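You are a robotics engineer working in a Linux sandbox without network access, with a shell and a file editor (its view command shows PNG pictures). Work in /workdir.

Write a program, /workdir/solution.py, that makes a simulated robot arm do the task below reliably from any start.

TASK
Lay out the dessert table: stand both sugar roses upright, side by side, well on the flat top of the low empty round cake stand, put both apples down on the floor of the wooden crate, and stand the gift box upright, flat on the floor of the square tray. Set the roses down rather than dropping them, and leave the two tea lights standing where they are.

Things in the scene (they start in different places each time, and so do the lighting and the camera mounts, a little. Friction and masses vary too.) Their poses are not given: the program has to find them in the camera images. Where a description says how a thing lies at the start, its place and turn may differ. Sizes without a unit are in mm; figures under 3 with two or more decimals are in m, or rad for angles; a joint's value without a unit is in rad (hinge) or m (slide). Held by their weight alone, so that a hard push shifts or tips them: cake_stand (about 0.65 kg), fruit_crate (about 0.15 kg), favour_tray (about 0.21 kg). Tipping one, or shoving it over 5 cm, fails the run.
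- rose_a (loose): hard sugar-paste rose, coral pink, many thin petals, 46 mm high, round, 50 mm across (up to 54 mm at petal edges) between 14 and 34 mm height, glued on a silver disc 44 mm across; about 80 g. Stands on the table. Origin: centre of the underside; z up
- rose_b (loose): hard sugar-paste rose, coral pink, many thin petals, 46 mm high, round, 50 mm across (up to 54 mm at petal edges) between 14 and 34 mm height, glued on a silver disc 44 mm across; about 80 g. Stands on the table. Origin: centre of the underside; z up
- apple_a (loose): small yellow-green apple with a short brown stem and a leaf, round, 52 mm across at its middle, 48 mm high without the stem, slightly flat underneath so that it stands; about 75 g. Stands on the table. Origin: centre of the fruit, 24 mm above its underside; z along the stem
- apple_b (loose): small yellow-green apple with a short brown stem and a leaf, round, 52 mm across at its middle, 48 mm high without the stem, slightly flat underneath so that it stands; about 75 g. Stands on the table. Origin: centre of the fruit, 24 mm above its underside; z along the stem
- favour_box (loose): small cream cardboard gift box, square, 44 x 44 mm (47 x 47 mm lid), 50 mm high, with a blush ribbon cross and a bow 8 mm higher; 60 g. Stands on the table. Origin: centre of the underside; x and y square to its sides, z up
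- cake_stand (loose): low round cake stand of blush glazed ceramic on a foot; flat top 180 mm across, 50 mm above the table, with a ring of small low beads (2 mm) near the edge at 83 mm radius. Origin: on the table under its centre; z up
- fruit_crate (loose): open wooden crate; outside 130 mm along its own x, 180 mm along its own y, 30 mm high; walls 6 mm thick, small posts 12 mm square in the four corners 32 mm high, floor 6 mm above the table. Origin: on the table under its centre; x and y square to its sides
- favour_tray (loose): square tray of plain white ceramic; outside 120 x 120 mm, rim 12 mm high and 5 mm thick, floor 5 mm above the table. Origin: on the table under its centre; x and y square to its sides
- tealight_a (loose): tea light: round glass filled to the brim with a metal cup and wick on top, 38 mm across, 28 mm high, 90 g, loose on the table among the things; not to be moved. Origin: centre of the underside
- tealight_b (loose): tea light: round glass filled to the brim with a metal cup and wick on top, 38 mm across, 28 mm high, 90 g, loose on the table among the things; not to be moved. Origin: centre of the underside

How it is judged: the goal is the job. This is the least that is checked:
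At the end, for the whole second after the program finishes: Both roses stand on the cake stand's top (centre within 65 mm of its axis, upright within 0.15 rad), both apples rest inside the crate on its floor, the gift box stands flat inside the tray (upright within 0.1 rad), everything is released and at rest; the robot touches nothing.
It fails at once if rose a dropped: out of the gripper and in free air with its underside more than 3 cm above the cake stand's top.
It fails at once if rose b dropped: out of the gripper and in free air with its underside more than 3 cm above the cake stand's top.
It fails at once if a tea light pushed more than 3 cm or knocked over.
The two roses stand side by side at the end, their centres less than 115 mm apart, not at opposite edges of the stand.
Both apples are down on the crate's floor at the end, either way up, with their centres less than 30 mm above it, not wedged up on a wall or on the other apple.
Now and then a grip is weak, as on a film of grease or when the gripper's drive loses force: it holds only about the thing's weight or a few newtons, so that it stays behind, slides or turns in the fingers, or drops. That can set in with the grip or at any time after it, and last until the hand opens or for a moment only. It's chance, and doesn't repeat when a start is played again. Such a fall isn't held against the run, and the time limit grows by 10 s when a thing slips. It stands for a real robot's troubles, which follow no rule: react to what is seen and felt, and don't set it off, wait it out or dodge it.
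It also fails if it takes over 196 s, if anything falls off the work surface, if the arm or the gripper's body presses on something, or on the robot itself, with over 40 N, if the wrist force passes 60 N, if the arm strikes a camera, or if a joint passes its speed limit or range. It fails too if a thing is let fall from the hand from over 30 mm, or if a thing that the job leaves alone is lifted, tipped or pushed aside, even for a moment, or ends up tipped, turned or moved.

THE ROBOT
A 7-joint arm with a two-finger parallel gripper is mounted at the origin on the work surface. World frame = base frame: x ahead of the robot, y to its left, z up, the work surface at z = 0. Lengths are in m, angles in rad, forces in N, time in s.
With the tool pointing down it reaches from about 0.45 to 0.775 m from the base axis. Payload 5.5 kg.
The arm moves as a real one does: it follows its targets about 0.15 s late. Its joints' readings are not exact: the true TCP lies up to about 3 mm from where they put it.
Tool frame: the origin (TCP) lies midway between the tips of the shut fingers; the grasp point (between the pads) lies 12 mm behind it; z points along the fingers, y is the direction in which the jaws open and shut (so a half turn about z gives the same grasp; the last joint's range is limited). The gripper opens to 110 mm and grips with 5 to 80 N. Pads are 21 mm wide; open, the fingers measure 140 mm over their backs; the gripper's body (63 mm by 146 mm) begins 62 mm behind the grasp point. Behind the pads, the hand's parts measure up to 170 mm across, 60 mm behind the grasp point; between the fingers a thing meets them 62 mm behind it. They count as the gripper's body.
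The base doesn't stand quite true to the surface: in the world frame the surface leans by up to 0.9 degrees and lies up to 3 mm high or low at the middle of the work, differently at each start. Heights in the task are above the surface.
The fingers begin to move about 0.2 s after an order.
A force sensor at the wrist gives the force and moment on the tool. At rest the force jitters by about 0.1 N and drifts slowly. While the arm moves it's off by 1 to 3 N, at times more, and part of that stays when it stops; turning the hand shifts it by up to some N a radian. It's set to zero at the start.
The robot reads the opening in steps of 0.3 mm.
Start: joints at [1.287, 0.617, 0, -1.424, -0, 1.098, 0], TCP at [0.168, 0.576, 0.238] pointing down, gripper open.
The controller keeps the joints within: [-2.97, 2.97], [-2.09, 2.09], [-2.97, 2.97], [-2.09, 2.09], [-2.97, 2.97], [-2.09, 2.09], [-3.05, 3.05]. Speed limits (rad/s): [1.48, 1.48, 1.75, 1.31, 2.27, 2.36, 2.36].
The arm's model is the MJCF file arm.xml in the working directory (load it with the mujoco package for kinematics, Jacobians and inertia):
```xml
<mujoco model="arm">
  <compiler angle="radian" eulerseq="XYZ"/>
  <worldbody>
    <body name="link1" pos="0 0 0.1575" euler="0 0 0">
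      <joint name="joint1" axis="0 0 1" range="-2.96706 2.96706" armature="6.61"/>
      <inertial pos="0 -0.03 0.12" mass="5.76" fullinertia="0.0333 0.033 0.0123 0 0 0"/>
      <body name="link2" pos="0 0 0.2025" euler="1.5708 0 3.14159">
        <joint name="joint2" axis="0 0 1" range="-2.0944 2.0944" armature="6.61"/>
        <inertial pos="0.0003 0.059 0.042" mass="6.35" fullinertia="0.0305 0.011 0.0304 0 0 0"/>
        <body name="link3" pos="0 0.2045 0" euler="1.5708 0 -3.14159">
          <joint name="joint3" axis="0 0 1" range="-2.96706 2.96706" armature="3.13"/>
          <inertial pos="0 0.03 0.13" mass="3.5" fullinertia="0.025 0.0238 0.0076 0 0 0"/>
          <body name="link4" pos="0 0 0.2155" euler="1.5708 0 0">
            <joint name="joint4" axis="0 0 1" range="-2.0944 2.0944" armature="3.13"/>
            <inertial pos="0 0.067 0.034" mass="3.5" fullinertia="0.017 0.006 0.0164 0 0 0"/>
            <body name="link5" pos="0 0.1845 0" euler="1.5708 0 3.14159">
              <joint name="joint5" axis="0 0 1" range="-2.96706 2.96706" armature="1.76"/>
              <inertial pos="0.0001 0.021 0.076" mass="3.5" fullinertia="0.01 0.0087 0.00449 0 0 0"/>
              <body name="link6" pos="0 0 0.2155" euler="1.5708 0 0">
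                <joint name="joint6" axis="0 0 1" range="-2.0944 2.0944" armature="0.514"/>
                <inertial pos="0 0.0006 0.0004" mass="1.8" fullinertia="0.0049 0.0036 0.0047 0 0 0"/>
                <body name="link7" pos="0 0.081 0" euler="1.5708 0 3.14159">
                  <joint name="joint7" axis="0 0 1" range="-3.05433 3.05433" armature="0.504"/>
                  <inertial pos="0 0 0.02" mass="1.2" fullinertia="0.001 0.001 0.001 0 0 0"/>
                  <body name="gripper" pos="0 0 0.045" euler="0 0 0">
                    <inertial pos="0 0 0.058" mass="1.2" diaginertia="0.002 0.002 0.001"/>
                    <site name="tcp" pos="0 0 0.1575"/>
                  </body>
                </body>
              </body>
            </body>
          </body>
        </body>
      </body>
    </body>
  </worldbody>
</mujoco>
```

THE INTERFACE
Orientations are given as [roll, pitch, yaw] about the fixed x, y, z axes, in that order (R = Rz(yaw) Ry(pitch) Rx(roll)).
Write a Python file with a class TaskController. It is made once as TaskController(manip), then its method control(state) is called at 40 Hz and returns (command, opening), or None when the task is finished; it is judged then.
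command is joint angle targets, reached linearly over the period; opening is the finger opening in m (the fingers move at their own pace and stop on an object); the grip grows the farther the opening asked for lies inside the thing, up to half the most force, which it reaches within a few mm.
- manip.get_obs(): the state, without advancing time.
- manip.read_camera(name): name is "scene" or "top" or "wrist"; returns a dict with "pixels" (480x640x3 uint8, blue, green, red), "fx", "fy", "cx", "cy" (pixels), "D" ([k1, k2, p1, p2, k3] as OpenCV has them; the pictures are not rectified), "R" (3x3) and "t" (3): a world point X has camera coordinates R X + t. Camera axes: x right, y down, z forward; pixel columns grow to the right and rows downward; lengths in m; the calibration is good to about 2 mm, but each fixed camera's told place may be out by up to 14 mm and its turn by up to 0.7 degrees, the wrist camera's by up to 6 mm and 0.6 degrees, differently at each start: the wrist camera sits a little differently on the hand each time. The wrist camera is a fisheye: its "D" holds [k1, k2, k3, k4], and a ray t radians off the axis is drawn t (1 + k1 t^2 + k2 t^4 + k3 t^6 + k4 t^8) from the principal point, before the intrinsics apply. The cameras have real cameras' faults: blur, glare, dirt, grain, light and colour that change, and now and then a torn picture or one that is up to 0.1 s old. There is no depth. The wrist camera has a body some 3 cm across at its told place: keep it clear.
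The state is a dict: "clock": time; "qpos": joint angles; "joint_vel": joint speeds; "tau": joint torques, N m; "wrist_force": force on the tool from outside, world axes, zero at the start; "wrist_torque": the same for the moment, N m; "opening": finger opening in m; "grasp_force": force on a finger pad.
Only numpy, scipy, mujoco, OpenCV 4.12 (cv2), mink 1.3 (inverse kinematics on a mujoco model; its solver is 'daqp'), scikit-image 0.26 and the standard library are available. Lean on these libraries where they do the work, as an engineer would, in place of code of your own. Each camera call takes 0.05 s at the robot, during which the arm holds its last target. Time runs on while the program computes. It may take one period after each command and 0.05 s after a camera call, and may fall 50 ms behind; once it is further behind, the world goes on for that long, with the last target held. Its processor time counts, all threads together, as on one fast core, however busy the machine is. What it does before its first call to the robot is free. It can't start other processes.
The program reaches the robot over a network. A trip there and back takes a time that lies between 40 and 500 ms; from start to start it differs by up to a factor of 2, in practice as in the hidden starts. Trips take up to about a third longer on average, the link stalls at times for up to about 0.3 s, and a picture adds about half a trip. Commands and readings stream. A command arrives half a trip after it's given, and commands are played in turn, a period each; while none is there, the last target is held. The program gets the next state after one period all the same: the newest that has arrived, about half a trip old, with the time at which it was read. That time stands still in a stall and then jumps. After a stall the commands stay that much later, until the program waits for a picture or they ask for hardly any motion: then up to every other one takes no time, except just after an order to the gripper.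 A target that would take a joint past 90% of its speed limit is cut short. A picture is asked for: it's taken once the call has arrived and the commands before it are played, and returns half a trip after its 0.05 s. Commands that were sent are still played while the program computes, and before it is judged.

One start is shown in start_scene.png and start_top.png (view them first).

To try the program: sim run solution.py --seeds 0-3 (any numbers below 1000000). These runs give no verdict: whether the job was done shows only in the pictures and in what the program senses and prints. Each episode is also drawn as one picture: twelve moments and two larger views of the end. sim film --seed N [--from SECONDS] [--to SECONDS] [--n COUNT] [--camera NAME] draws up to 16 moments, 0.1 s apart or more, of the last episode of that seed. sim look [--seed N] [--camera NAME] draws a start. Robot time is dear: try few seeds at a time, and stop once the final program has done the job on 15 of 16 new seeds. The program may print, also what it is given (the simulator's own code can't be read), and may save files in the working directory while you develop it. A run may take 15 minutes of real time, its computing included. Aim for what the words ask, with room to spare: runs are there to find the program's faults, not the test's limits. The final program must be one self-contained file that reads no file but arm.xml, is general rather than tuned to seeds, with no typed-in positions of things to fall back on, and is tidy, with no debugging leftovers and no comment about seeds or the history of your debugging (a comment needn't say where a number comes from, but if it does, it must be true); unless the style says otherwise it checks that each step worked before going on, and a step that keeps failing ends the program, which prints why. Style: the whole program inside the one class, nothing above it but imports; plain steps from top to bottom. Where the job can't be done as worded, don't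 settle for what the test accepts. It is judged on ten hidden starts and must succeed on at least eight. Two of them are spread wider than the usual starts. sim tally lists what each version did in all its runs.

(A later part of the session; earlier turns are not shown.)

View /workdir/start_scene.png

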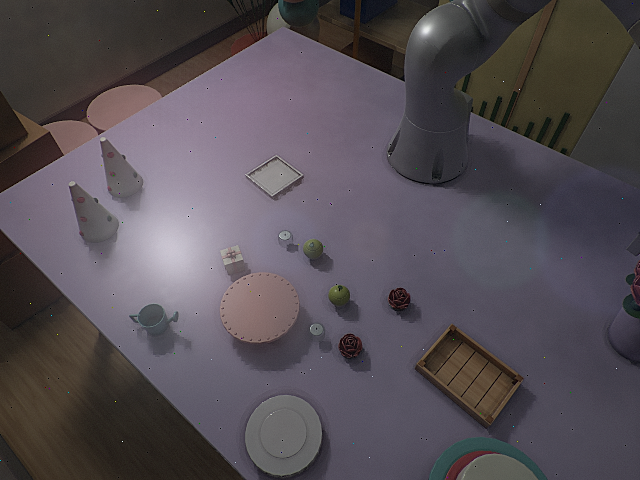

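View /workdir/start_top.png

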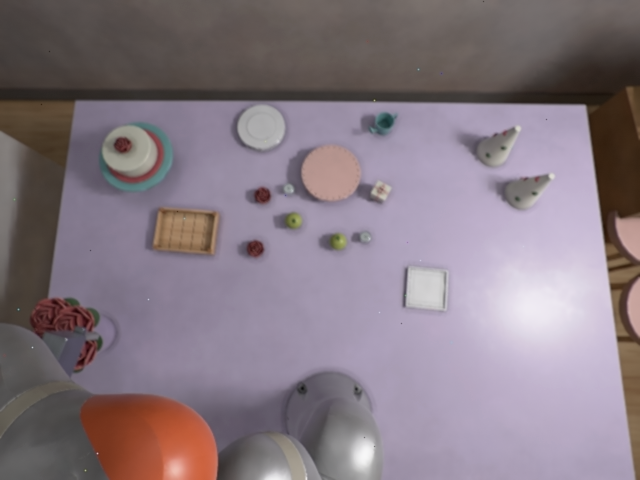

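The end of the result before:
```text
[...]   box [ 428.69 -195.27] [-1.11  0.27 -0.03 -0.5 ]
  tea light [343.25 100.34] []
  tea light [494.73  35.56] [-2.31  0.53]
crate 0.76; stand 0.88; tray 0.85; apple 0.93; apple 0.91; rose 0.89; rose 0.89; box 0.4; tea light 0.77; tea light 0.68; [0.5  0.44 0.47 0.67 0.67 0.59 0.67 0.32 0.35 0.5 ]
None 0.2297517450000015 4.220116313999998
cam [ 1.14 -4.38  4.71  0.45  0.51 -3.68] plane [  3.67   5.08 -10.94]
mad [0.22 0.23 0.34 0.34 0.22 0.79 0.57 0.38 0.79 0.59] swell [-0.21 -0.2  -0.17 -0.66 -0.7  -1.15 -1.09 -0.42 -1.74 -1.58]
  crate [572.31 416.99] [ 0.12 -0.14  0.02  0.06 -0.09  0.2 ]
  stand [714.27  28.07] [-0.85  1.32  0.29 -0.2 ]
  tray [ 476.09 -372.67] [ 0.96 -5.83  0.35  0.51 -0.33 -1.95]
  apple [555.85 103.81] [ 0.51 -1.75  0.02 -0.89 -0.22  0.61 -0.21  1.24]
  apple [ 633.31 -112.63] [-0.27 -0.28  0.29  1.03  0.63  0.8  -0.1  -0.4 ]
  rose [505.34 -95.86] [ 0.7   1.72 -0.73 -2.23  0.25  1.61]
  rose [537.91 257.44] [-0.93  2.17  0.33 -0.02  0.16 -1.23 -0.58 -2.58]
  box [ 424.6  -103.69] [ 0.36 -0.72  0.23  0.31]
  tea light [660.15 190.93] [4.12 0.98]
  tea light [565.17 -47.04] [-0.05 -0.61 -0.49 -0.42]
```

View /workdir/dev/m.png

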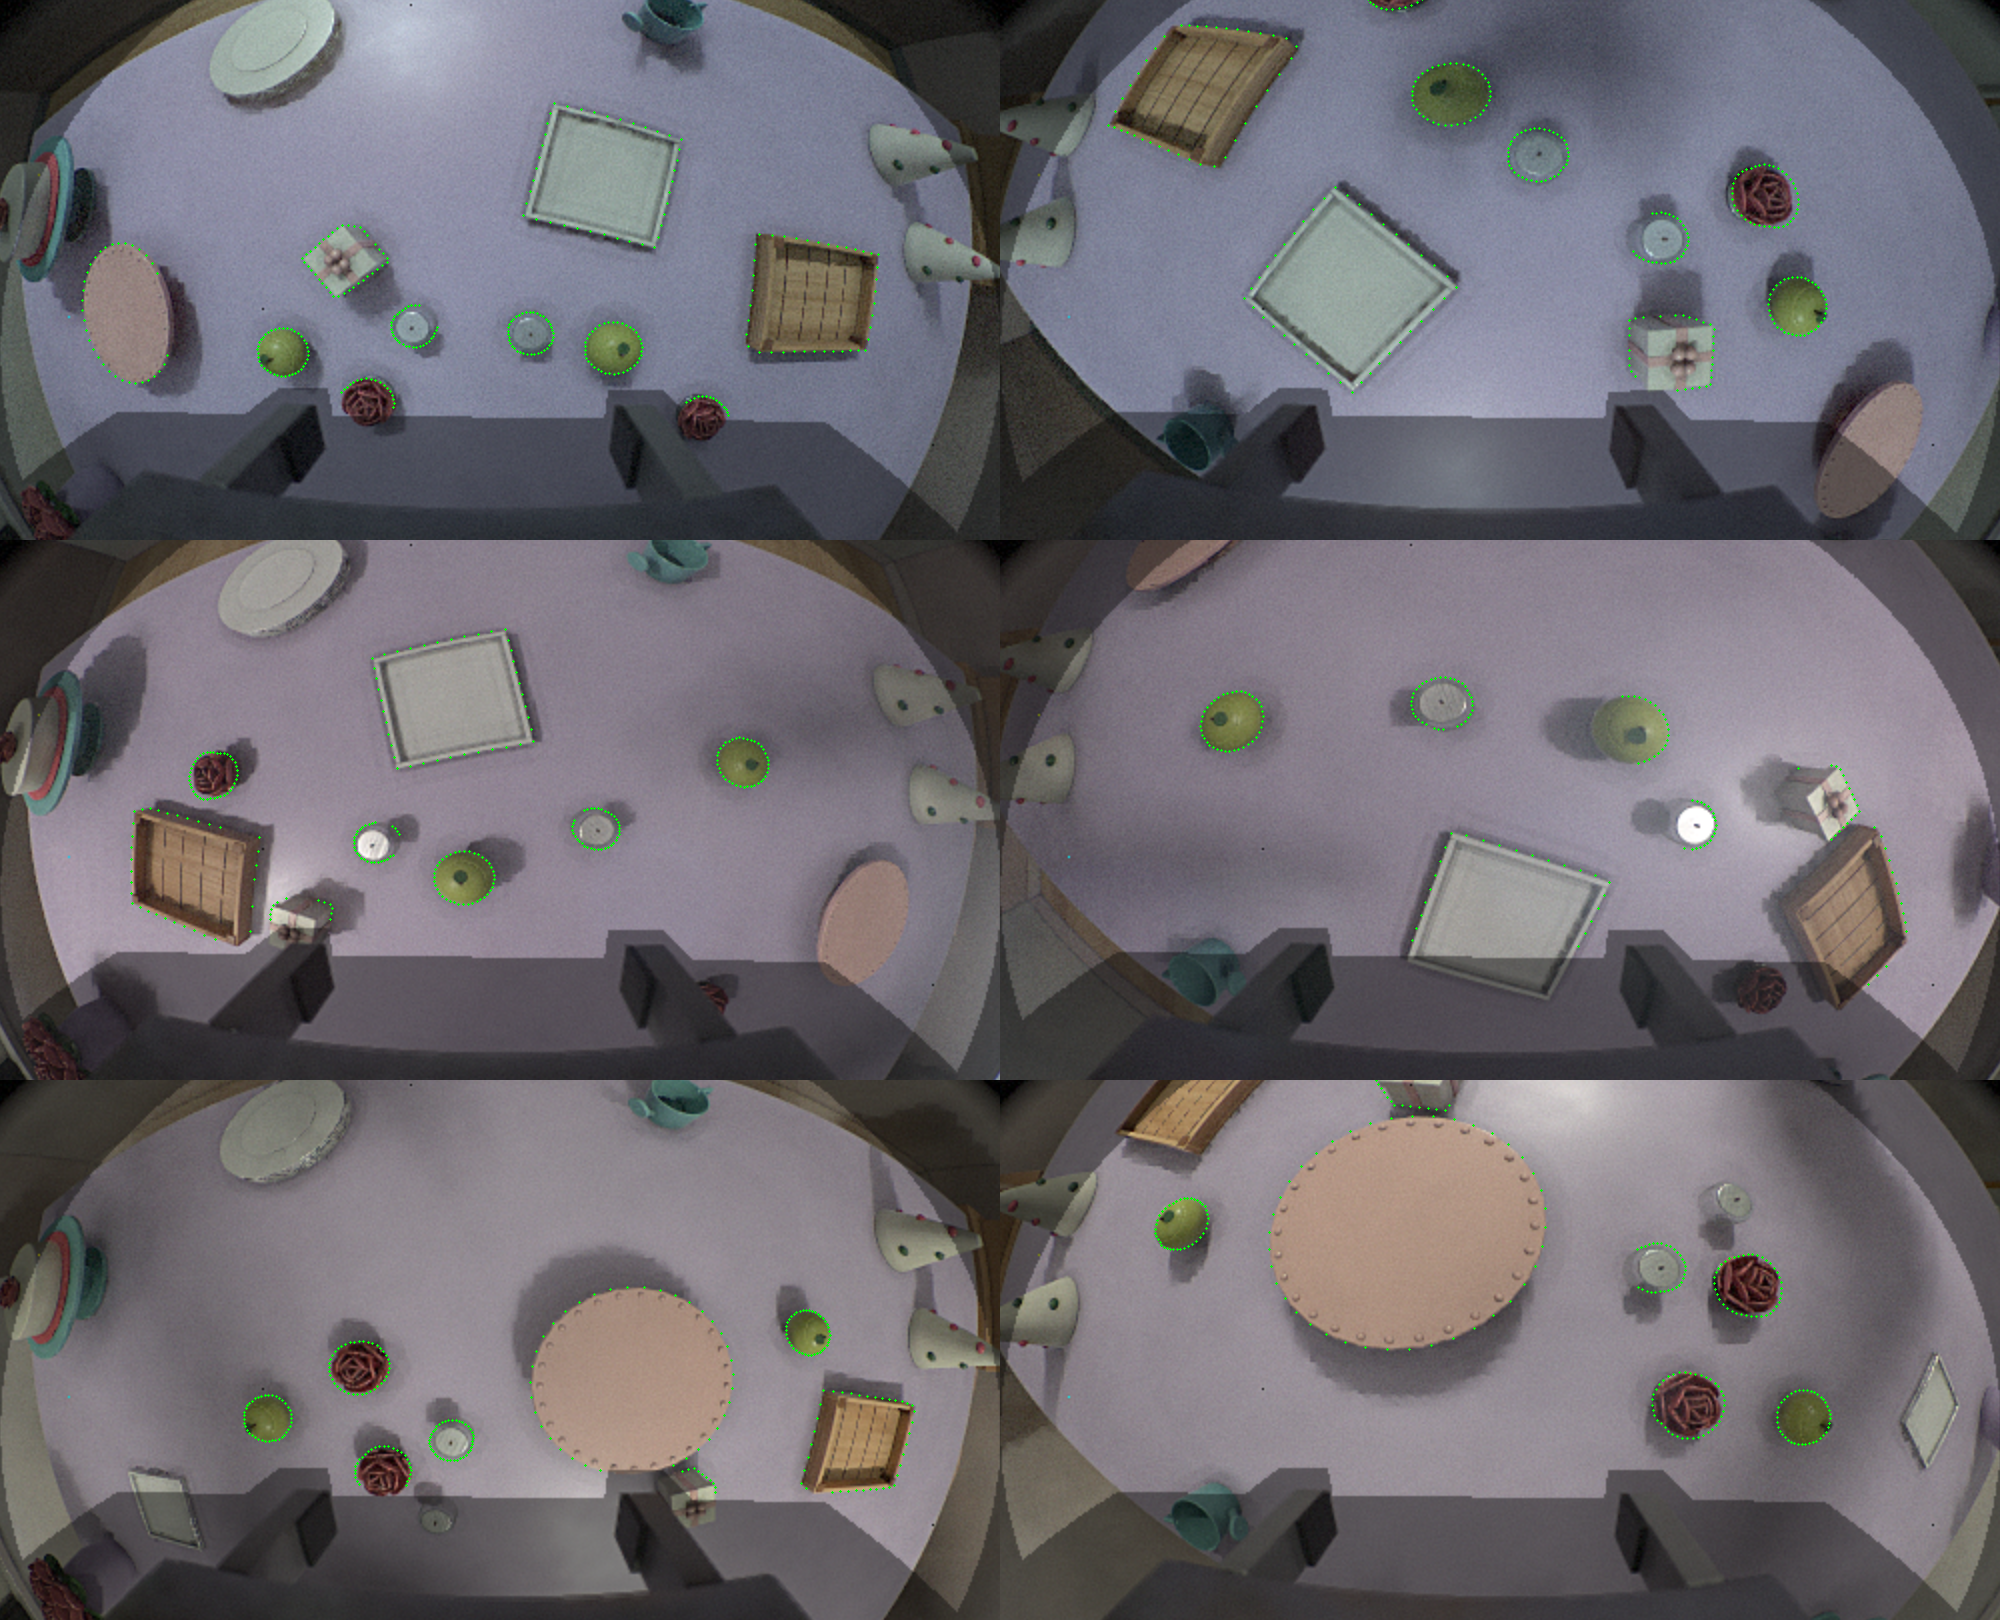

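```bash
cd /workdir; python - <<'EOF'
s=open('solution.py').read()
s=s.replace('''        self.manip = manip
''','''        self.manip = manip
        self.model = mujoco.MjModel.from_xml_path("arm.xml")
        self.arm = mink.Configuration(self.model)
        self.reach = mink.FrameTask("tcp", "site", position_cost=1.0, orientation_cost=0.05)
        self.straight = mink.PostureTask(self.model, cost=[0, 0, 0.02, 0, 0, 0, 0])
        self.straight.set_target(np.zeros(7))
        self.limits = [mink.ConfigurationLimit(self.model, min_distance_from_limits=0.025)]
        self.state = self.target = self.pose = None
        self.opening = self.OPEN
        self.held = self.lost_at = None
        self.steps = self.lay_table()
''')
s=s.replace('''        self.things = []
        self.grid''','''        self.things = []
        self.decor = np.zeros((0, 3))
        self.grid''')
s=s.replace('''    # ---------------------------------------------------------------- geometry
''','''    def control(self, state):
        self.state = state
        try:
            next(self.steps)
        except StopIteration:
            print("The table is laid.")
            return None
        except RuntimeError as reason:
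            print(f"Stopped: {reason}")
            return None
        return self.target, self.opening

    # ---------------------------------------------------------------- the job

    def lay_table(self):
        self.target = np.array(self.state["qpos"])
        x, y, z = self.hand_at(self.target)[0]
        self.pose = np.array([x, y, z, -self.target[6], 0.0])
        yield from self.move([0.92 * x, 0.92 * y, z + 0.07, 0, 0])

        for _ in range(2):
            views = yield from self.survey()
            missing = self.find_all(views)
            if not missing:
                break
        else:
            raise RuntimeError(f"cannot find a {missing}")

        loose = [thing for thing in self.things if hasattr(thing, "goal")]
        loose.sort(key=lambda thing: thing.kind == "rose")
        for _ in range(3):
            while todo := [thing for thing in loose if not self.in_place(thing)]:
                yield from self.deliver(max(todo, key=lambda thing: min(self.grasps(thing)[0].room, 0.008)))
            for thing in loose[::-1]:
                yield from self.examine(thing)
            if all(self.in_place(thing) for thing in loose):
                return
        raise RuntimeError("things do not stay where they were put")

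    def deliver(self, thing):
        """Bring a thing to its place, and see it there."""
        yield from self.examine(thing)
        for _ in range(self.TRIES):
            if self.in_place(thing):
                return
            if (yield from self.pick(thing)):
                yield from self.place(thing)
            yield from self.retreat()
            yield from self.examine(thing)
        if not self.in_place(thing):
            raise RuntimeError(f"the {thing.kind} is not in place after {self.TRIES} tries")

    def in_place(self, thing):
        goal = self.named(thing.goal)[0]
        if thing.support is not goal or thing.attitude[2, 2] < 0.9:
            return False
        if thing.kind == "rose":
            return 0.020 < np.linalg.norm(thing.xy - goal.xy) < 0.052
        return self.footprint(goal.kind, thing.xy - goal.xy, goal.yaw, -0.026)

    def survey(self):
        """Pictures of the whole work area, with the hand turned several ways for the calibration."""
        views = []
        for bearing, radius, height, turn in [(0.62, 0.52, 0.26, 0), (0.25, 0.54, 0.22, 1.4), (0, 0.50, 0.26, 0),
                                              (-0.62, 0.52, 0.26, 0), (-0.25, 0.54, 0.22, -1.4),
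                                              (0, 0.64, 0.20, -2.6)]:
            yield from self.move([radius * np.cos(bearing), radius * np.sin(bearing), height, turn, 0])
            views += yield from self.look(1)
        return views

    def examine(self, thing):
        """Look at a thing from close above; search the table if it is not where it was."""
        for _ in range(4):
            expected = thing.xy.copy()
            turn = self.pose[3] if self.in_place(thing) else self.grasps(thing)[0].pose[3]
            radius = np.linalg.norm(expected)
            yield from self.move([*expected * np.clip(radius, 0.425, 0.78) / radius, self.CRUISE, turn, 0])
            views = yield from self.look(2)
            if self.locate(thing, views, 0.16):
                if np.linalg.norm(thing.xy - expected) < 0.015:
                    return
            elif not self.locate(thing, (yield from self.survey()), 2.0):
                break
        raise RuntimeError(f"cannot find the {thing.kind} at rest")

    def pick(self, thing):
        """Grip a thing; False if that did not work."""
        grasp = self.first_reachable(self.grasps(thing), thing)
        self.opening = grasp.opening
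        yield from self.move([*grasp.pose[:2], self.CRUISE, *grasp.pose[3:]])
        yield from self.settle()
        if not (yield from self.move(grasp.pose, speed=0.09, guarded=True)):
            print(f"The hand met something on its way down to the {thing.kind}.")
            return False
        yield from self.settle()
        yield from self.set_fingers(thing.width - 0.014, 0.06)
        if abs(self.state["opening"] - thing.width) > 0.007 or self.state["grasp_force"] < 10:
            print(f"No firm grip on the {thing.kind}.")
            yield from self.set_fingers(grasp.opening, 0.1)
            return False
        self.held, self.lost_at = thing, None
        return True

    def place(self, thing):
        """Carry the held thing low over the table and set it down by feel."""
        goal = self.named(thing.goal)[0]
        spot = self.first_reachable(self.spots(thing, goal), thing)
        bulge, height = self.route(thing, spot.pose)
        yield from self.move([*self.pose[:2], height, *self.pose[3:]], speed=0.08)
        yield from self.settle()
        if self.lost_at is None:
            yield from self.move([*spot.pose[:2], height, *spot.pose[3:]], speed=0.14, bulge=bulge)
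            yield from self.settle()
        if self.lost_at is None:
            yield from self.touch_down(spot.pose[2])
        self.held = None
        if self.lost_at is None:
            thing.xy, thing.support = spot.pose[:2].copy(), goal
            yield from self.set_fingers(spot.opening, 0.04)
        else:
            print(f"The {thing.kind} slipped from the hand.")
            thing.xy = self.lost_at

    def retreat(self):
        yield from self.move([*self.pose[:2], self.CRUISE, *self.pose[3:]], speed=0.10)
        self.opening = self.OPEN

    # ---------------------------------------------------------------- planning

    def named(self, kind):
        return [thing for thing in self.things if thing.kind == kind]

    def obstacles(self, besides):
        """Points on and in everything but one thing."""
        clouds = []
        for thing in self.things:
            if thing is not besides:
                points, axis = self.surface(thing), np.array([*thing.xy, 0])
                scales = (1, 0.91) if thing.kind in ("crate", "tray") else (1, 0.85, 0.7, 0.4)
                clouds += [axis + (points - axis) * [scale, scale, 1] for scale in scales]
        return np.vstack(clouds)

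    def room(self, pose, opening, points):
        """The least distance from the hand to the points; negative if they are in it."""
        local = (points - pose[:3]) @ self.axes(pose)
        parts = self.hand_parts(opening)
        outside = np.abs(local[:, None] - parts[:, 0]) - parts[:, 1]
        return (np.linalg.norm(np.maximum(outside, 0), axis=2) + np.minimum(outside.max(2), 0)).min(initial=1)

    def turns(self, xy, yaws):
        """The hand's turns, within the last joint's range, that give these yaws at a place."""
        turns = (np.asarray(yaws) - np.arctan2(xy[1], xy[0]) + np.pi) % (2 * np.pi) - np.pi
        turns = np.r_[turns, turns - 2 * np.pi * np.sign(turns)]
        return turns[np.abs(turns) < 2.9]

    def rank(self, thing, choices, gaps):
        """Order (pose, cost) choices for the open hand round a thing, the roomiest first."""
        obstacles, ranked = self.obstacles(thing), []
        for pose, cost in choices:
            wrist = self.to_world(pose[:3]) - 0.2715 * self.axes(pose)[:, 2]
            if not 0.421 < np.linalg.norm(wrist - [0, 0, 0.36]) < 0.812:
                continue
            near, decor = (cloud[np.linalg.norm(cloud[:, :2] - pose[:2], axis=1) < 0.17]
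                           for cloud in (obstacles, self.decor))
            cost += 0.0004 * abs(pose[3] - self.pose[3]) + 0.0003 * abs(pose[3])
            cost -= 0.2 * min(self.room(pose, self.OPEN, decor), 0.03)
            for gap in gaps:
                opening = thing.width + 2 * gap
                room = self.room(pose, opening, near)
                merit = min(room, 1.5 * gap) + 0.1 * min(room, 0.03) - cost
                ranked.append(SimpleNamespace(pose=pose, opening=opening, room=room, merit=merit))
        if not ranked:
            raise RuntimeError(f"the {thing.kind} or its place is out of reach")
        return sorted(ranked, key=lambda choice: -choice.merit)

    def grasps(self, thing):
        """Ways to take a thing. The hand leans only where it cannot reach straight down."""
        height = thing.grip + (thing.support.floor if thing.support else 0)
        yaws = thing.yaw + np.arange(4) * np.pi / 2 if thing.aspect else np.arange(24) * np.pi / 12
        leans = [0] if 0.43 < np.linalg.norm(thing.xy) < 0.77 else [0, -0.2, 0.2, -0.5, 0.5]
        choices = [(np.array([*thing.xy, height + 0.004 * abs(lean), turn, lean]), 0.03 * abs(lean))
                   for turn in self.turns(thing.xy, yaws) for lean in leans]
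        return self.rank(thing, choices, (0.012, 0.008, 0.005))

    def spots(self, thing, goal):
        """Hand poses that set the held thing down in its goal, clear of its twin."""
        offsets = {"stand": 0.035 * self.ring(1e-3, None)[::4] / 1e-3,
                   "crate": [(0, -0.038), (0, 0.038), (0, -0.050), (0, 0.050)]
                            + [(x, y) for x in (-0.02, 0.02) for y in (-0.046, 0.046)],
                   "tray": [(0, 0)]}[goal.kind]
        yaws = goal.yaw + np.arange(4) * np.pi / 2 if goal.aspect else np.arange(12) * np.pi / 6
        height = self.pose[2] + goal.floor - (thing.support.floor if thing.support else 0)
        choices = []
        for offset in offsets:
            xy = goal.xy + self.spin(goal.yaw)[:2, :2] @ offset
            cost = 0.05 * np.linalg.norm(offset)
            for twin in self.named(thing.kind):
                if twin is not thing:
                    apart = np.linalg.norm(xy - twin.xy)
                    cost += 2 * max(0.070 - apart, 0) - 0.03 * apart
            choices += [(np.array([*xy, height, turn, self.pose[4]]), cost) for turn in self.turns(xy, yaws)]
        return self.rank(thing, choices, (0.008, 0.005))

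    def first_reachable(self, choices, thing):
        for choice in choices[:40]:
            joints = self.solve(choice.pose, self.guess(choice.pose), 25)
            point, axes = self.hand_at(joints)
            if (choice.room > 0 and np.linalg.norm(point - self.to_world(choice.pose[:3])) < 0.001
                    and np.abs(axes - self.axes(choice.pose)).max() < 0.02):
                return choice
        raise RuntimeError(f"there is no room for the hand round the {thing.kind}")

    def route(self, thing, end):
        """(bulge, hand height) of a low way to the end pose that passes over little else."""
        under = self.pose[2] - (thing.support.floor if thing.support else 0)
        others = [other for other in self.things if other is not thing]
        outlines = [cKDTree(self.surface(other)[:, :2]) for other in others]
        tops = np.array([other.top + (other.support.floor if other.support else 0) for other in others])
        weights = np.array([3 if other.kind == "tea light" else 1 for other in others])
        best = None
        for bulge in np.arange(-0.15, 0.151, 0.025):
            path = self.path(end, bulge)[:, :2]
            radii = np.linalg.norm(path, axis=1)
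            if radii.min() < min(0.425, *radii[[0, -1]]) or radii.max() > max(0.72, *radii[[0, -1]]):
                continue
            gaps = np.array([outline.query(path)[0].min() for outline in outlines])
            top = max(tops[gaps < 0.055].max(initial=0), end[2] - under)
            cost = abs(bulge) + 5 * top + 2 * weights @ np.maximum(0.06 - gaps, 0)
            if best is None or cost < best[0]:
                best = (cost, bulge, max(top + under + self.HEADROOM, self.pose[2] + self.HEADROOM))
        return best[1:]

    # ---------------------------------------------------------------- motion

    def axes(self, pose):
        yaw = np.arctan2(pose[1], pose[0]) + pose[3]
        return Rotation.from_euler("ZY", [yaw, np.pi + pose[4]]).as_matrix()

    def hand_at(self, joints):
        """The grasp point and the tool's axes."""
        self.arm.update(np.array(joints))
        tool = self.arm.get_transform_frame_to_world("tcp", "site").as_matrix()
        return tool[:3, 3] - self.TIP * tool[:3, 2], tool[:3, :3]

    @staticmethod
    def guess(pose):
        return np.array([np.arctan2(pose[1], pose[0]), 0.8, 0, -1.4, 0, 0.95, -pose[3]])

    def solve(self, pose, joints, rounds=3):
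        axes = self.axes(pose)
        self.reach.set_target(mink.SE3.from_rotation_and_translation(
            mink.SO3.from_matrix(axes), self.to_world(pose[:3]) + self.TIP * axes[:, 2]))
        self.arm.update(joints)
        for _ in range(rounds):
            step = mink.solve_ik(self.arm, [self.reach, self.straight], 1.0, "daqp", 1e-6, limits=self.limits)
            self.arm.integrate_inplace(step / max(1, np.abs(step).max() / 0.3), 1.0)
        return self.arm.q

    def path(self, end, bulge=0.0):
        """Poses from the present one to the end, on an arc round the base that bulges outward."""
        share = np.linspace(0, 1, 21)
        poses = np.linspace(self.pose, end, len(share))
        radius, bearing = np.linspace(*[(np.hypot(x, y), np.arctan2(y, x)) for x, y in poses[[0, -1], :2]],
                                      len(share)).T
        radius[1:-1] += bulge * np.sin(np.pi * share[1:-1])
        poses[:, :2] = np.c_[radius * np.cos(bearing), radius * np.sin(bearing)]
        return poses

    def tick(self):
        """Let one period pass, and note the place if the held thing is gone from the fingers."""
        yield
        if self.held and self.lost_at is None and self.state["opening"] < self.held.width - 0.009:
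            self.lost_at = self.hand_at(self.state["qpos"])[0][:2]

    def move(self, end, speed=0.30, bulge=0.0, guarded=False):
        """Go smoothly to a pose at a mean speed; a guarded move gives up if it meets something."""
        poses = self.path(np.array(end, float), bulge)
        joints = [self.target]
        for pose in poses[1:]:
            joints.append(self.solve(pose, joints[-1]))
        steps = np.abs(np.diff(joints, axis=0))
        length = np.linalg.norm(np.diff(poses[:, :3], axis=0), axis=1).sum()
        duration = max(length / speed, 2.6 * len(steps) * (steps / self.SPEED_LIMITS).max())
        duration = max(duration, 2.0 * np.sqrt(length), 0.1)
        knots = np.linspace(0, 1, len(poses))
        curve = CubicSpline(knots, joints)
        rest = np.array(self.state["wrist_force"])
        for time in np.linspace(0, 1, int(duration / self.PERIOD) + 2)[1:]:
            share = time ** 3 * (10 - 15 * time + 6 * time ** 2)
            self.target = curve(share)
            yield from self.tick()
            if guarded and np.linalg.norm(self.state["wrist_force"] - rest) > 10:
                self.pose = CubicSpline(knots, poses)(share)
                return False
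        self.pose = poses[-1]
        return True

    def settle(self, linger=0.05):
        """Wait until the arm is seen to have arrived, and a little longer."""
        for _ in range(80):
            if np.abs(self.state["qpos"] - self.target).max() < 0.0015:
                break
            yield from self.tick()
        yield from self.wait(linger)

    def wait(self, seconds):
        """Wait by the robot's clock; return the mean upward force on the tool."""
        until, forces = self.state["clock"] + seconds, []
        while self.state["clock"] < until:
            yield from self.tick()
            forces.append(self.state["wrist_force"][2])
        return np.mean(forces)

    def set_fingers(self, opening, speed):
        count = int(abs(opening - self.state["opening"]) / speed / self.PERIOD) + 2
        for self.opening in np.linspace(self.state["opening"], opening, count):
            yield from self.tick()
        yield from self.wait(0.55)

    def touch_down(self, expected):
        """Lower the held thing until it is felt to stand, then take the pressure off it.

        The target never runs far below the height the arm reports, so a late reading
        cannot make the hand press hard. A thing that slides in a weak grip gives no
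        push back, so the hand also stops a little below the expected height."""
        free = yield from self.wait(0.2)
        table = self.to_world([*self.pose[:2], 0])[2]
        while self.pose[2] > expected - 0.006 and self.lost_at is None:
            height = self.hand_at(self.state["qpos"])[0][2] - table
            if self.state["wrist_force"][2] - free > 2.5:
                self.pose[2] = height - 0.0003
                self.target = self.solve(self.pose, self.target)
                if (yield from self.wait(0.45)) - free > 1.5:
                    return
                continue
            lead = 0.0035 if height > expected + 0.006 else 0.0018
            self.pose[2] = min(self.pose[2], max(self.pose[2] - 0.015 * self.PERIOD, height - lead))
            self.target = self.solve(self.pose, self.target, 1)
            yield from self.tick()
        yield from self.settle()

    def look(self, count):
        """Wrist pictures with the arm at rest."""
        yield from self.settle(0.1)
        shots = [self.manip.read_camera("wrist") for _ in range(count)]
        yield
        return [self.make_view(shot, *self.hand_at(self.target), self.state["opening"]) for shot in shots]

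    # ---------------------------------------------------------------- geometry
''')
s=s.replace('''        """Fingers and body as boxes (centre, half sizes) about the grasp point, in tool axes."""
''','''        """Fingers, body, camera and wrist as boxes (centre, half sizes) about the grasp point."""
''')
s=s.replace('''fingers + [((0, 0, -0.088), (0.032, 0.085, 0.028))])''','''fingers + [((0, 0, -0.088), (0.032, 0.085, 0.028)),
                                   ((-0.076, -0.013, -0.125), (0.022, 0.022, 0.022)),
                                   ((0, 0, -0.230), (0.070, 0.070, 0.090))])''')
s=s.replace('''        for centre, half in self.hand_parts(opening):
''','''        for centre, half in [*self.hand_parts(opening)[:2], np.array([(0, 0, -0.088), (0.014, 0.09, 0.028)])]:
''')
s=s.replace("[[0.05, 0.05, 1.0 if thing.aspect else 1e-3, 2.0]","[[0.004, 0.004, 0.2 if thing.aspect else 1e-3, 2.0]")
s=s.replace("rings=[(0.019, 0.010), (0.019, 0.028)]","rings=[(0.019, 0.021), (0.019, 0.028)]")
s=s.replace('''        print(self.fit(self.things, views, calibrate=True))
        return None
''','''        print(self.fit(self.things, views, calibrate=True))

        coloured = np.linalg.norm(cv2.blur(maps[0.028], (3, 3)), axis=2) > 0.1
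        for thing in self.things:
            coloured &= ~self.footprint(thing.kind, self.grid - thing.xy, thing.yaw, 0.025)
        coloured = cv2.morphologyEx(coloured.astype(np.uint8), cv2.MORPH_OPEN, np.ones((7, 7))) > 0
        places = self.grid[::5, ::5][(coloured & ~self.within(0, 0.74, 1.0))[::5, ::5]]
        self.decor = np.array([(x, y, z) for x, y in places for z in (0.04, 0.10, 0.16)]).reshape(-1, 3)
        return None

    def locate(self, thing, views, within):
        """Find a loose thing again within some distance of where it was."""
        if thing.kind == "box" and thing.support:
            return True
        allowed = (np.linalg.norm(self.grid - thing.xy, axis=2) < within) & self.within(0.25, 0.86, 1.1)
        for other in self.things:
            if other is not thing and not hasattr(other, "floor"):
                allowed &= np.linalg.norm(self.grid - other.xy, axis=2) > 0.035
        stand = self.named("stand")[0]
        raised = self.footprint("stand", self.grid - stand.xy, 0)
        colours = np.where(raised[..., None], self.top_down(views, stand.floor + thing.level),
                           self.top_down(views, thing.level))
        score, xy, yaw = self.best_match(thing.kind, colours, allowed)
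        print('locate', thing.kind, score)
        if score < 0.2:
            return False
        thing.xy, thing.yaw = xy, yaw
        thing.support = next((other for other in self.things if hasattr(other, "floor")
                              and self.footprint(other.kind, xy - other.xy, other.yaw)), None)
        print(self.fit([thing], views))
        return True
''')
open('solution.py','w').write(s)
EOF
cat > dev/wrap.py <<'EOF'

import pickle, time
np.set_printoptions(precision=2,suppress=True,linewidth=170)
Base=TaskController
class Spy:
    def __init__(s,m,c): s.m=m; s.c=c
    def read_camera(s,n):
        r=s.m.read_camera(n); s.c.rec.append((n,r,dict(s.c.state),s.c.target.copy())); return r
    def get_obs(s): return s.m.get_obs()
class TaskController(Base):
    def __init__(s,manip):
        s.rec=[]; s.log=[]; s.ev=[]; s.tag=''; super().__init__(Spy(manip,s))
    def control(s,st):
        try: r=super().control(st)
        except Exception:
            import traceback; print(traceback.format_exc()); r=None
        s.log.append((dict(st),s.target.copy(),s.opening,s.tag,s.pose.copy()))
        if r is None:
            name='/workdir/dev/data/r_%d.pkl'%time.time_ns(); print(name)
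            pickle.dump((s.rec,s.log,s.ev,s.camera_error,s.plane,[(t.kind,t.xy,t.yaw) for t in s.things]),open(name,'wb'))
        return r
    def locate(s,th,views,*a):
        old=th.xy.copy(); r=super().locate(th,views,*a)
        s.ev.append((len(s.rec),th.kind,old,th.xy.copy(),th.yaw,th.support and th.support.kind))
        print('%.1f'%s.state['clock'],'LOC',th.kind,r,th.xy*1e3,'d',(th.xy-old)*1e3,'on',th.support and (th.support.kind,((th.xy-th.support.xy)*1e3).round()),'up %.1f'%th.attitude[2,2]); return r
    def first_reachable(s,c,th):
        r=super().first_reachable(c,th); print('   plan',r.pose[2:],'open %.0f room %.0f'%(r.opening*1e3,r.room*1e3)); return r
    def pick(s,th):
        s.tag='pick'; n=len(s.log); r=yield from super().pick(th); s.tag='carry'
        F=np.array([l[0]['wrist_force'] for l in s.log[n:]])
        print('   pick',r,'w %.1f f %.1f'%(s.state['opening']*1e3,s.state['grasp_force']),'dF',F[-1]-F[-60]); return r
    def touch_down(s,e):
        s.tag='down'; n=len(s.log); yield from super().touch_down(e); s.tag='rel'
        F=np.array([l[0]['wrist_force'][2] for l in s.log[n:]])
        print('   down dz %.1f peak %.1f end %.1f t %.1f w %.1f f %.1f'%((s.pose[2]-e)*1e3,F.max()-F[0],F[-1]-F[0],len(F)/40,s.state['opening']*1e3,s.state['grasp_force']))
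EOF
cat > dev/run.sh <<'EOF'
cd /workdir; cat solution.py dev/wrap.py $2 > dev/dbg.py; sim run dev/dbg.py --seeds $1
EOF
OMP_NUM_THREADS=1 python dev/off.py | grep -E "tea|None|cam"; time bash dev/run.sh 5
```

```text
crate 0.73; stand 0.93; tray 0.89; apple 0.91; apple 0.9; rose 0.89; rose 0.84; box 0.48; tea light 0.69; tea light 0.63; [0.42 0.67 0.54 0.65 0.77 0.55 0.58 0.67 0.79 0.82]
None 0.29647141599999993 4.8261497030000005
cam [-2.7  -1.42  7.24  2.48 -4.62 -0.08] plane [-0.23  9.37  9.55]
  tea light [550.79  89.23] [ 0.02 -2.88 -0.03 -1.91  0.01  1.28  0.21  2.94 -0.95  2.32]
  tea light [ 588.04 -102.31] [-0.46  2.87 -0.15 -1.2  -0.19  2.55  0.1   1.54 -0.35 -0.87]
crate 0.87; stand 0.82; tray 0.8; apple 0.91; apple 0.9; rose 0.92; rose 0.9; box 0.52; tea light 0.75; tea light 0.74; [0.65 0.47 0.78 0.67 0.72 0.46 0.58 0.61 0.78 0.79]
None 0.2961091840000005 5.113255325999999
cam [-11.42   3.31  -0.75  -2.13  -0.42  -5.71] plane [ 1.14 23.71 13.59]
  tea light [523.37 -38.58] [ 0.78 -1.35 -0.38 -0.54  1.55  1.77  1.21  1.84 -0.6   0.07]
  tea light [530.7   62.04] [ 1.01 -1.43  0.16 -1.28 -0.4   0.96  2.38  1.    0.34  1.96]
crate 0.74; stand 0.84; tray 0.88; apple 0.91; apple 0.86; rose 0.71; rose 0.69; box 0.62; tea light 0.58; tea light 0.58; [0.5  0.33 0.76 0.67 0.64 0.54 0.4  0.36 0.82 0.58]
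None 0.27480403100000217 4.511930639999999
cam [ 5.53  2.29  3.08  2.41  1.58 -1.16] plane [ 2.29  2.65 -6.07]
  tea light [564.2  -90.67] [ 1.72  1.23 -0.54 -0.99  0.63  2.66  0.3   1.78  0.3  -1.04]
  tea light [549.63  99.81] [ 0.57 -1.65 -0.23 -0.99 -0.48  2.11 -1.04  2.69]
crate 0.76; stand 0.92; tray 0.89; apple 0.84; apple 0.76; rose 0.85; rose 0.82; box 0.45; tea light 0.62; tea light 0.55; [0.5  0.6  0.33 0.67 0.65 0.66 0.54 0.49 0.31 0.65]
None 0.326399342000002 4.47898953
cam [1.02 7.71 6.42 1.04 5.05 4.11] plane [-0.87 -1.8  -8.87]
  tea light [401.23  54.7 ] [-0.68 -0.3   0.01  0.29]
  tea light [495.01  34.63] [ 1.03 -3.28  0.33 -2.21 -0.61  0.95 -0.41  1.43]
crate 0.75; stand 0.88; tray 0.85; apple 0.91; apple 0.91; rose 0.89; rose 0.89; box 0.5; tea light 0.76; tea light 0.72; [0.5  0.48 0.51 0.67 0.67 0.7  0.67 0.39 0.49 0.78]
None 0.2519567149999986 4.408969485
cam [ 1.39 -6.26  4.78  1.12 -0.22 -1.28] plane [  7.61  19.87 -13.12]
  tea light [661.41 192.55] [ 0.31 -2.23 -0.31 -0.29 -0.67  2.59]
  tea light [565.76 -46.41] [ 2.89 -7.74 -0.45 -1.1   0.57  1.48  0.7   1.62 -0.5  -0.62]
seed 5: ran (131.93 s, 4.05 s of it while the program computed)
  peaks (forces smoothed over 0.04 s; joint_speed as a share of its limit): {'wrist_N': 44.24, 'joint_speed': 0.7}
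  printed:
    crate 0.76; stand 0.93; tray 0.9; apple 0.93; apple 0.9; rose 0.87; rose 0.83; box 0.46; tea light 0.69; tea light 0.66; [0.44 0.67 0.53 0.62 0.83 0.48 0.66 0.75 0.82 0.81]
    locate apple 0.8776856
    [1.]
    16.8 LOC apple True [678.34 -98.86] d [0.51 0.45] on None up 1.0
       plan [ 0.02 -2.47  0.  ] open 76 room 49
       pick True w 50.1 f 40.0 dF [ 0.07 -0.64  1.22]
       plan [ 0.03 -2.73  0.  ] open 68 room 10
       down dz 3.9 peak 45.5 end 11.0 t 6.2 w 50.1 f 40.0
    locate apple 0.5118367
    [0.99]
    35.4 LOC apple True [405.   446.19] d [0.67 1.41] on ('crate', array([13., 37.])) up 1.0
    locate apple 0.8805218
    [1.]
    39.1 LOC apple True [513.63 -93.92] d [0.09 0.53] on None up 1.0
       plan [ 0.02 -0.6   0.  ] open 76 room 17
       pick True w 50.1 f 40.0 dF [-0.08  0.42 -0.03]
       plan [0.03 0.46 0.  ] open 68 room 10
       down dz -1.9 peak 33.3 end 11.3 t 12.8 w 50.1 f 40.0
    locate apple 0.45453233
    [1.]
    63.4 LOC apple True [376.03 370.66] d [-3.62 -2.23] on ('crate', array([-16., -38.])) up 1.0
    locate box 0.4335593
    [0.97]
    65.9 LOC box True [518.73  -9.73] d [0.38 0.21] on None up 1.0
       plan [0.03 0.98 0.  ] open 71 room 33
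       pick True w 44.0 f 40.0 dF [0.13 0.4  0.56]
       plan [ 0.04 -0.17  0.  ] open 63 room 16
       down dz -6.0 peak 1.6 end 1.0 t 4.7 w 44.0 f 9.1
    80.2 LOC box True [702.39  86.77] d [0. 0.] on ('tray', array([0., 0.])) up 1.0
    locate rose 0.8750657
    [1.]
    82.1 LOC rose True [661.06 228.06] d [4.52 2.44] on None up 1.0
       plan [0.03 0.45 0.  ] open 76 room 35
       pick True w 49.3 f 40.0 dF [0.98 0.99 1.98]
       plan [0.08 0.04 0.  ] open 68 room 13
       down dz -1.0 peak 24.4 end 5.3 t 4.6 w 49.3 f 40.0
    locate rose 0.81580156
    [1.]
    99.4 LOC rose True [ 541.89 -340.78] d [ 0.04 -0.87] on ('stand', array([ 11., -34.])) up 1.0
    locate rose 0.87214214
    [1.]
    102.1 LOC rose True [471.38  86.55] d [0.57 0.9 ] on None up 1.0
       plan [0.03 0.08 0.  ] open 76 room 50
       pick True w 49.0 f 40.0 dF [-0.02 -0.38  1.9 ]
       plan [ 0.08 -0.04  0.  ] open 68 room 13
       down dz -1.7 peak 36.6 end 7.9 t 7.6 w 49.0 f 40.0
    locate rose 0.8204386
    [0.96]
    120.7 LOC rose True [ 520.35 -274.27] d [ 0.13 -0.93] on ('stand', array([-11.,  32.])) up 1.0
    locate rose 0.8193735
    [0.97]
    121.7 LOC rose True [ 520.36 -274.22] d [0.01 0.05] on ('stand', array([-11.,  32.])) up 1.0
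    locate rose 0.79643863
    [0.97]
    123.3 LOC rose True [ 541.89 -340.66] d [-0.    0.12] on ('stand', array([ 11., -34.])) up 1.0
    125.9 LOC box True [702.39  86.77] d [0. 0.] on ('tray', array([0., 0.])) up 1.0
    locate apple 0.4671752
    [1.]
    128.7 LOC apple True [375.91 371.26] d [-0.12  0.6 ] on ('crate', array([-16., -38.])) up 1.0
    locate apple 0.45730352
    [1.]
    130.3 LOC apple True [403.51 444.19] d [-1.49 -1.99] on ('crate', array([12., 35.])) up 1.0
    The table is laid.
    /workdir/dev/data/r_1799217175197039382.pkl
seed 5 drawn, picture: /workdir/pics/film_8_5.png
1 run

real	5m54.244s
user	0m0.068s
sys	0m0.013s
```

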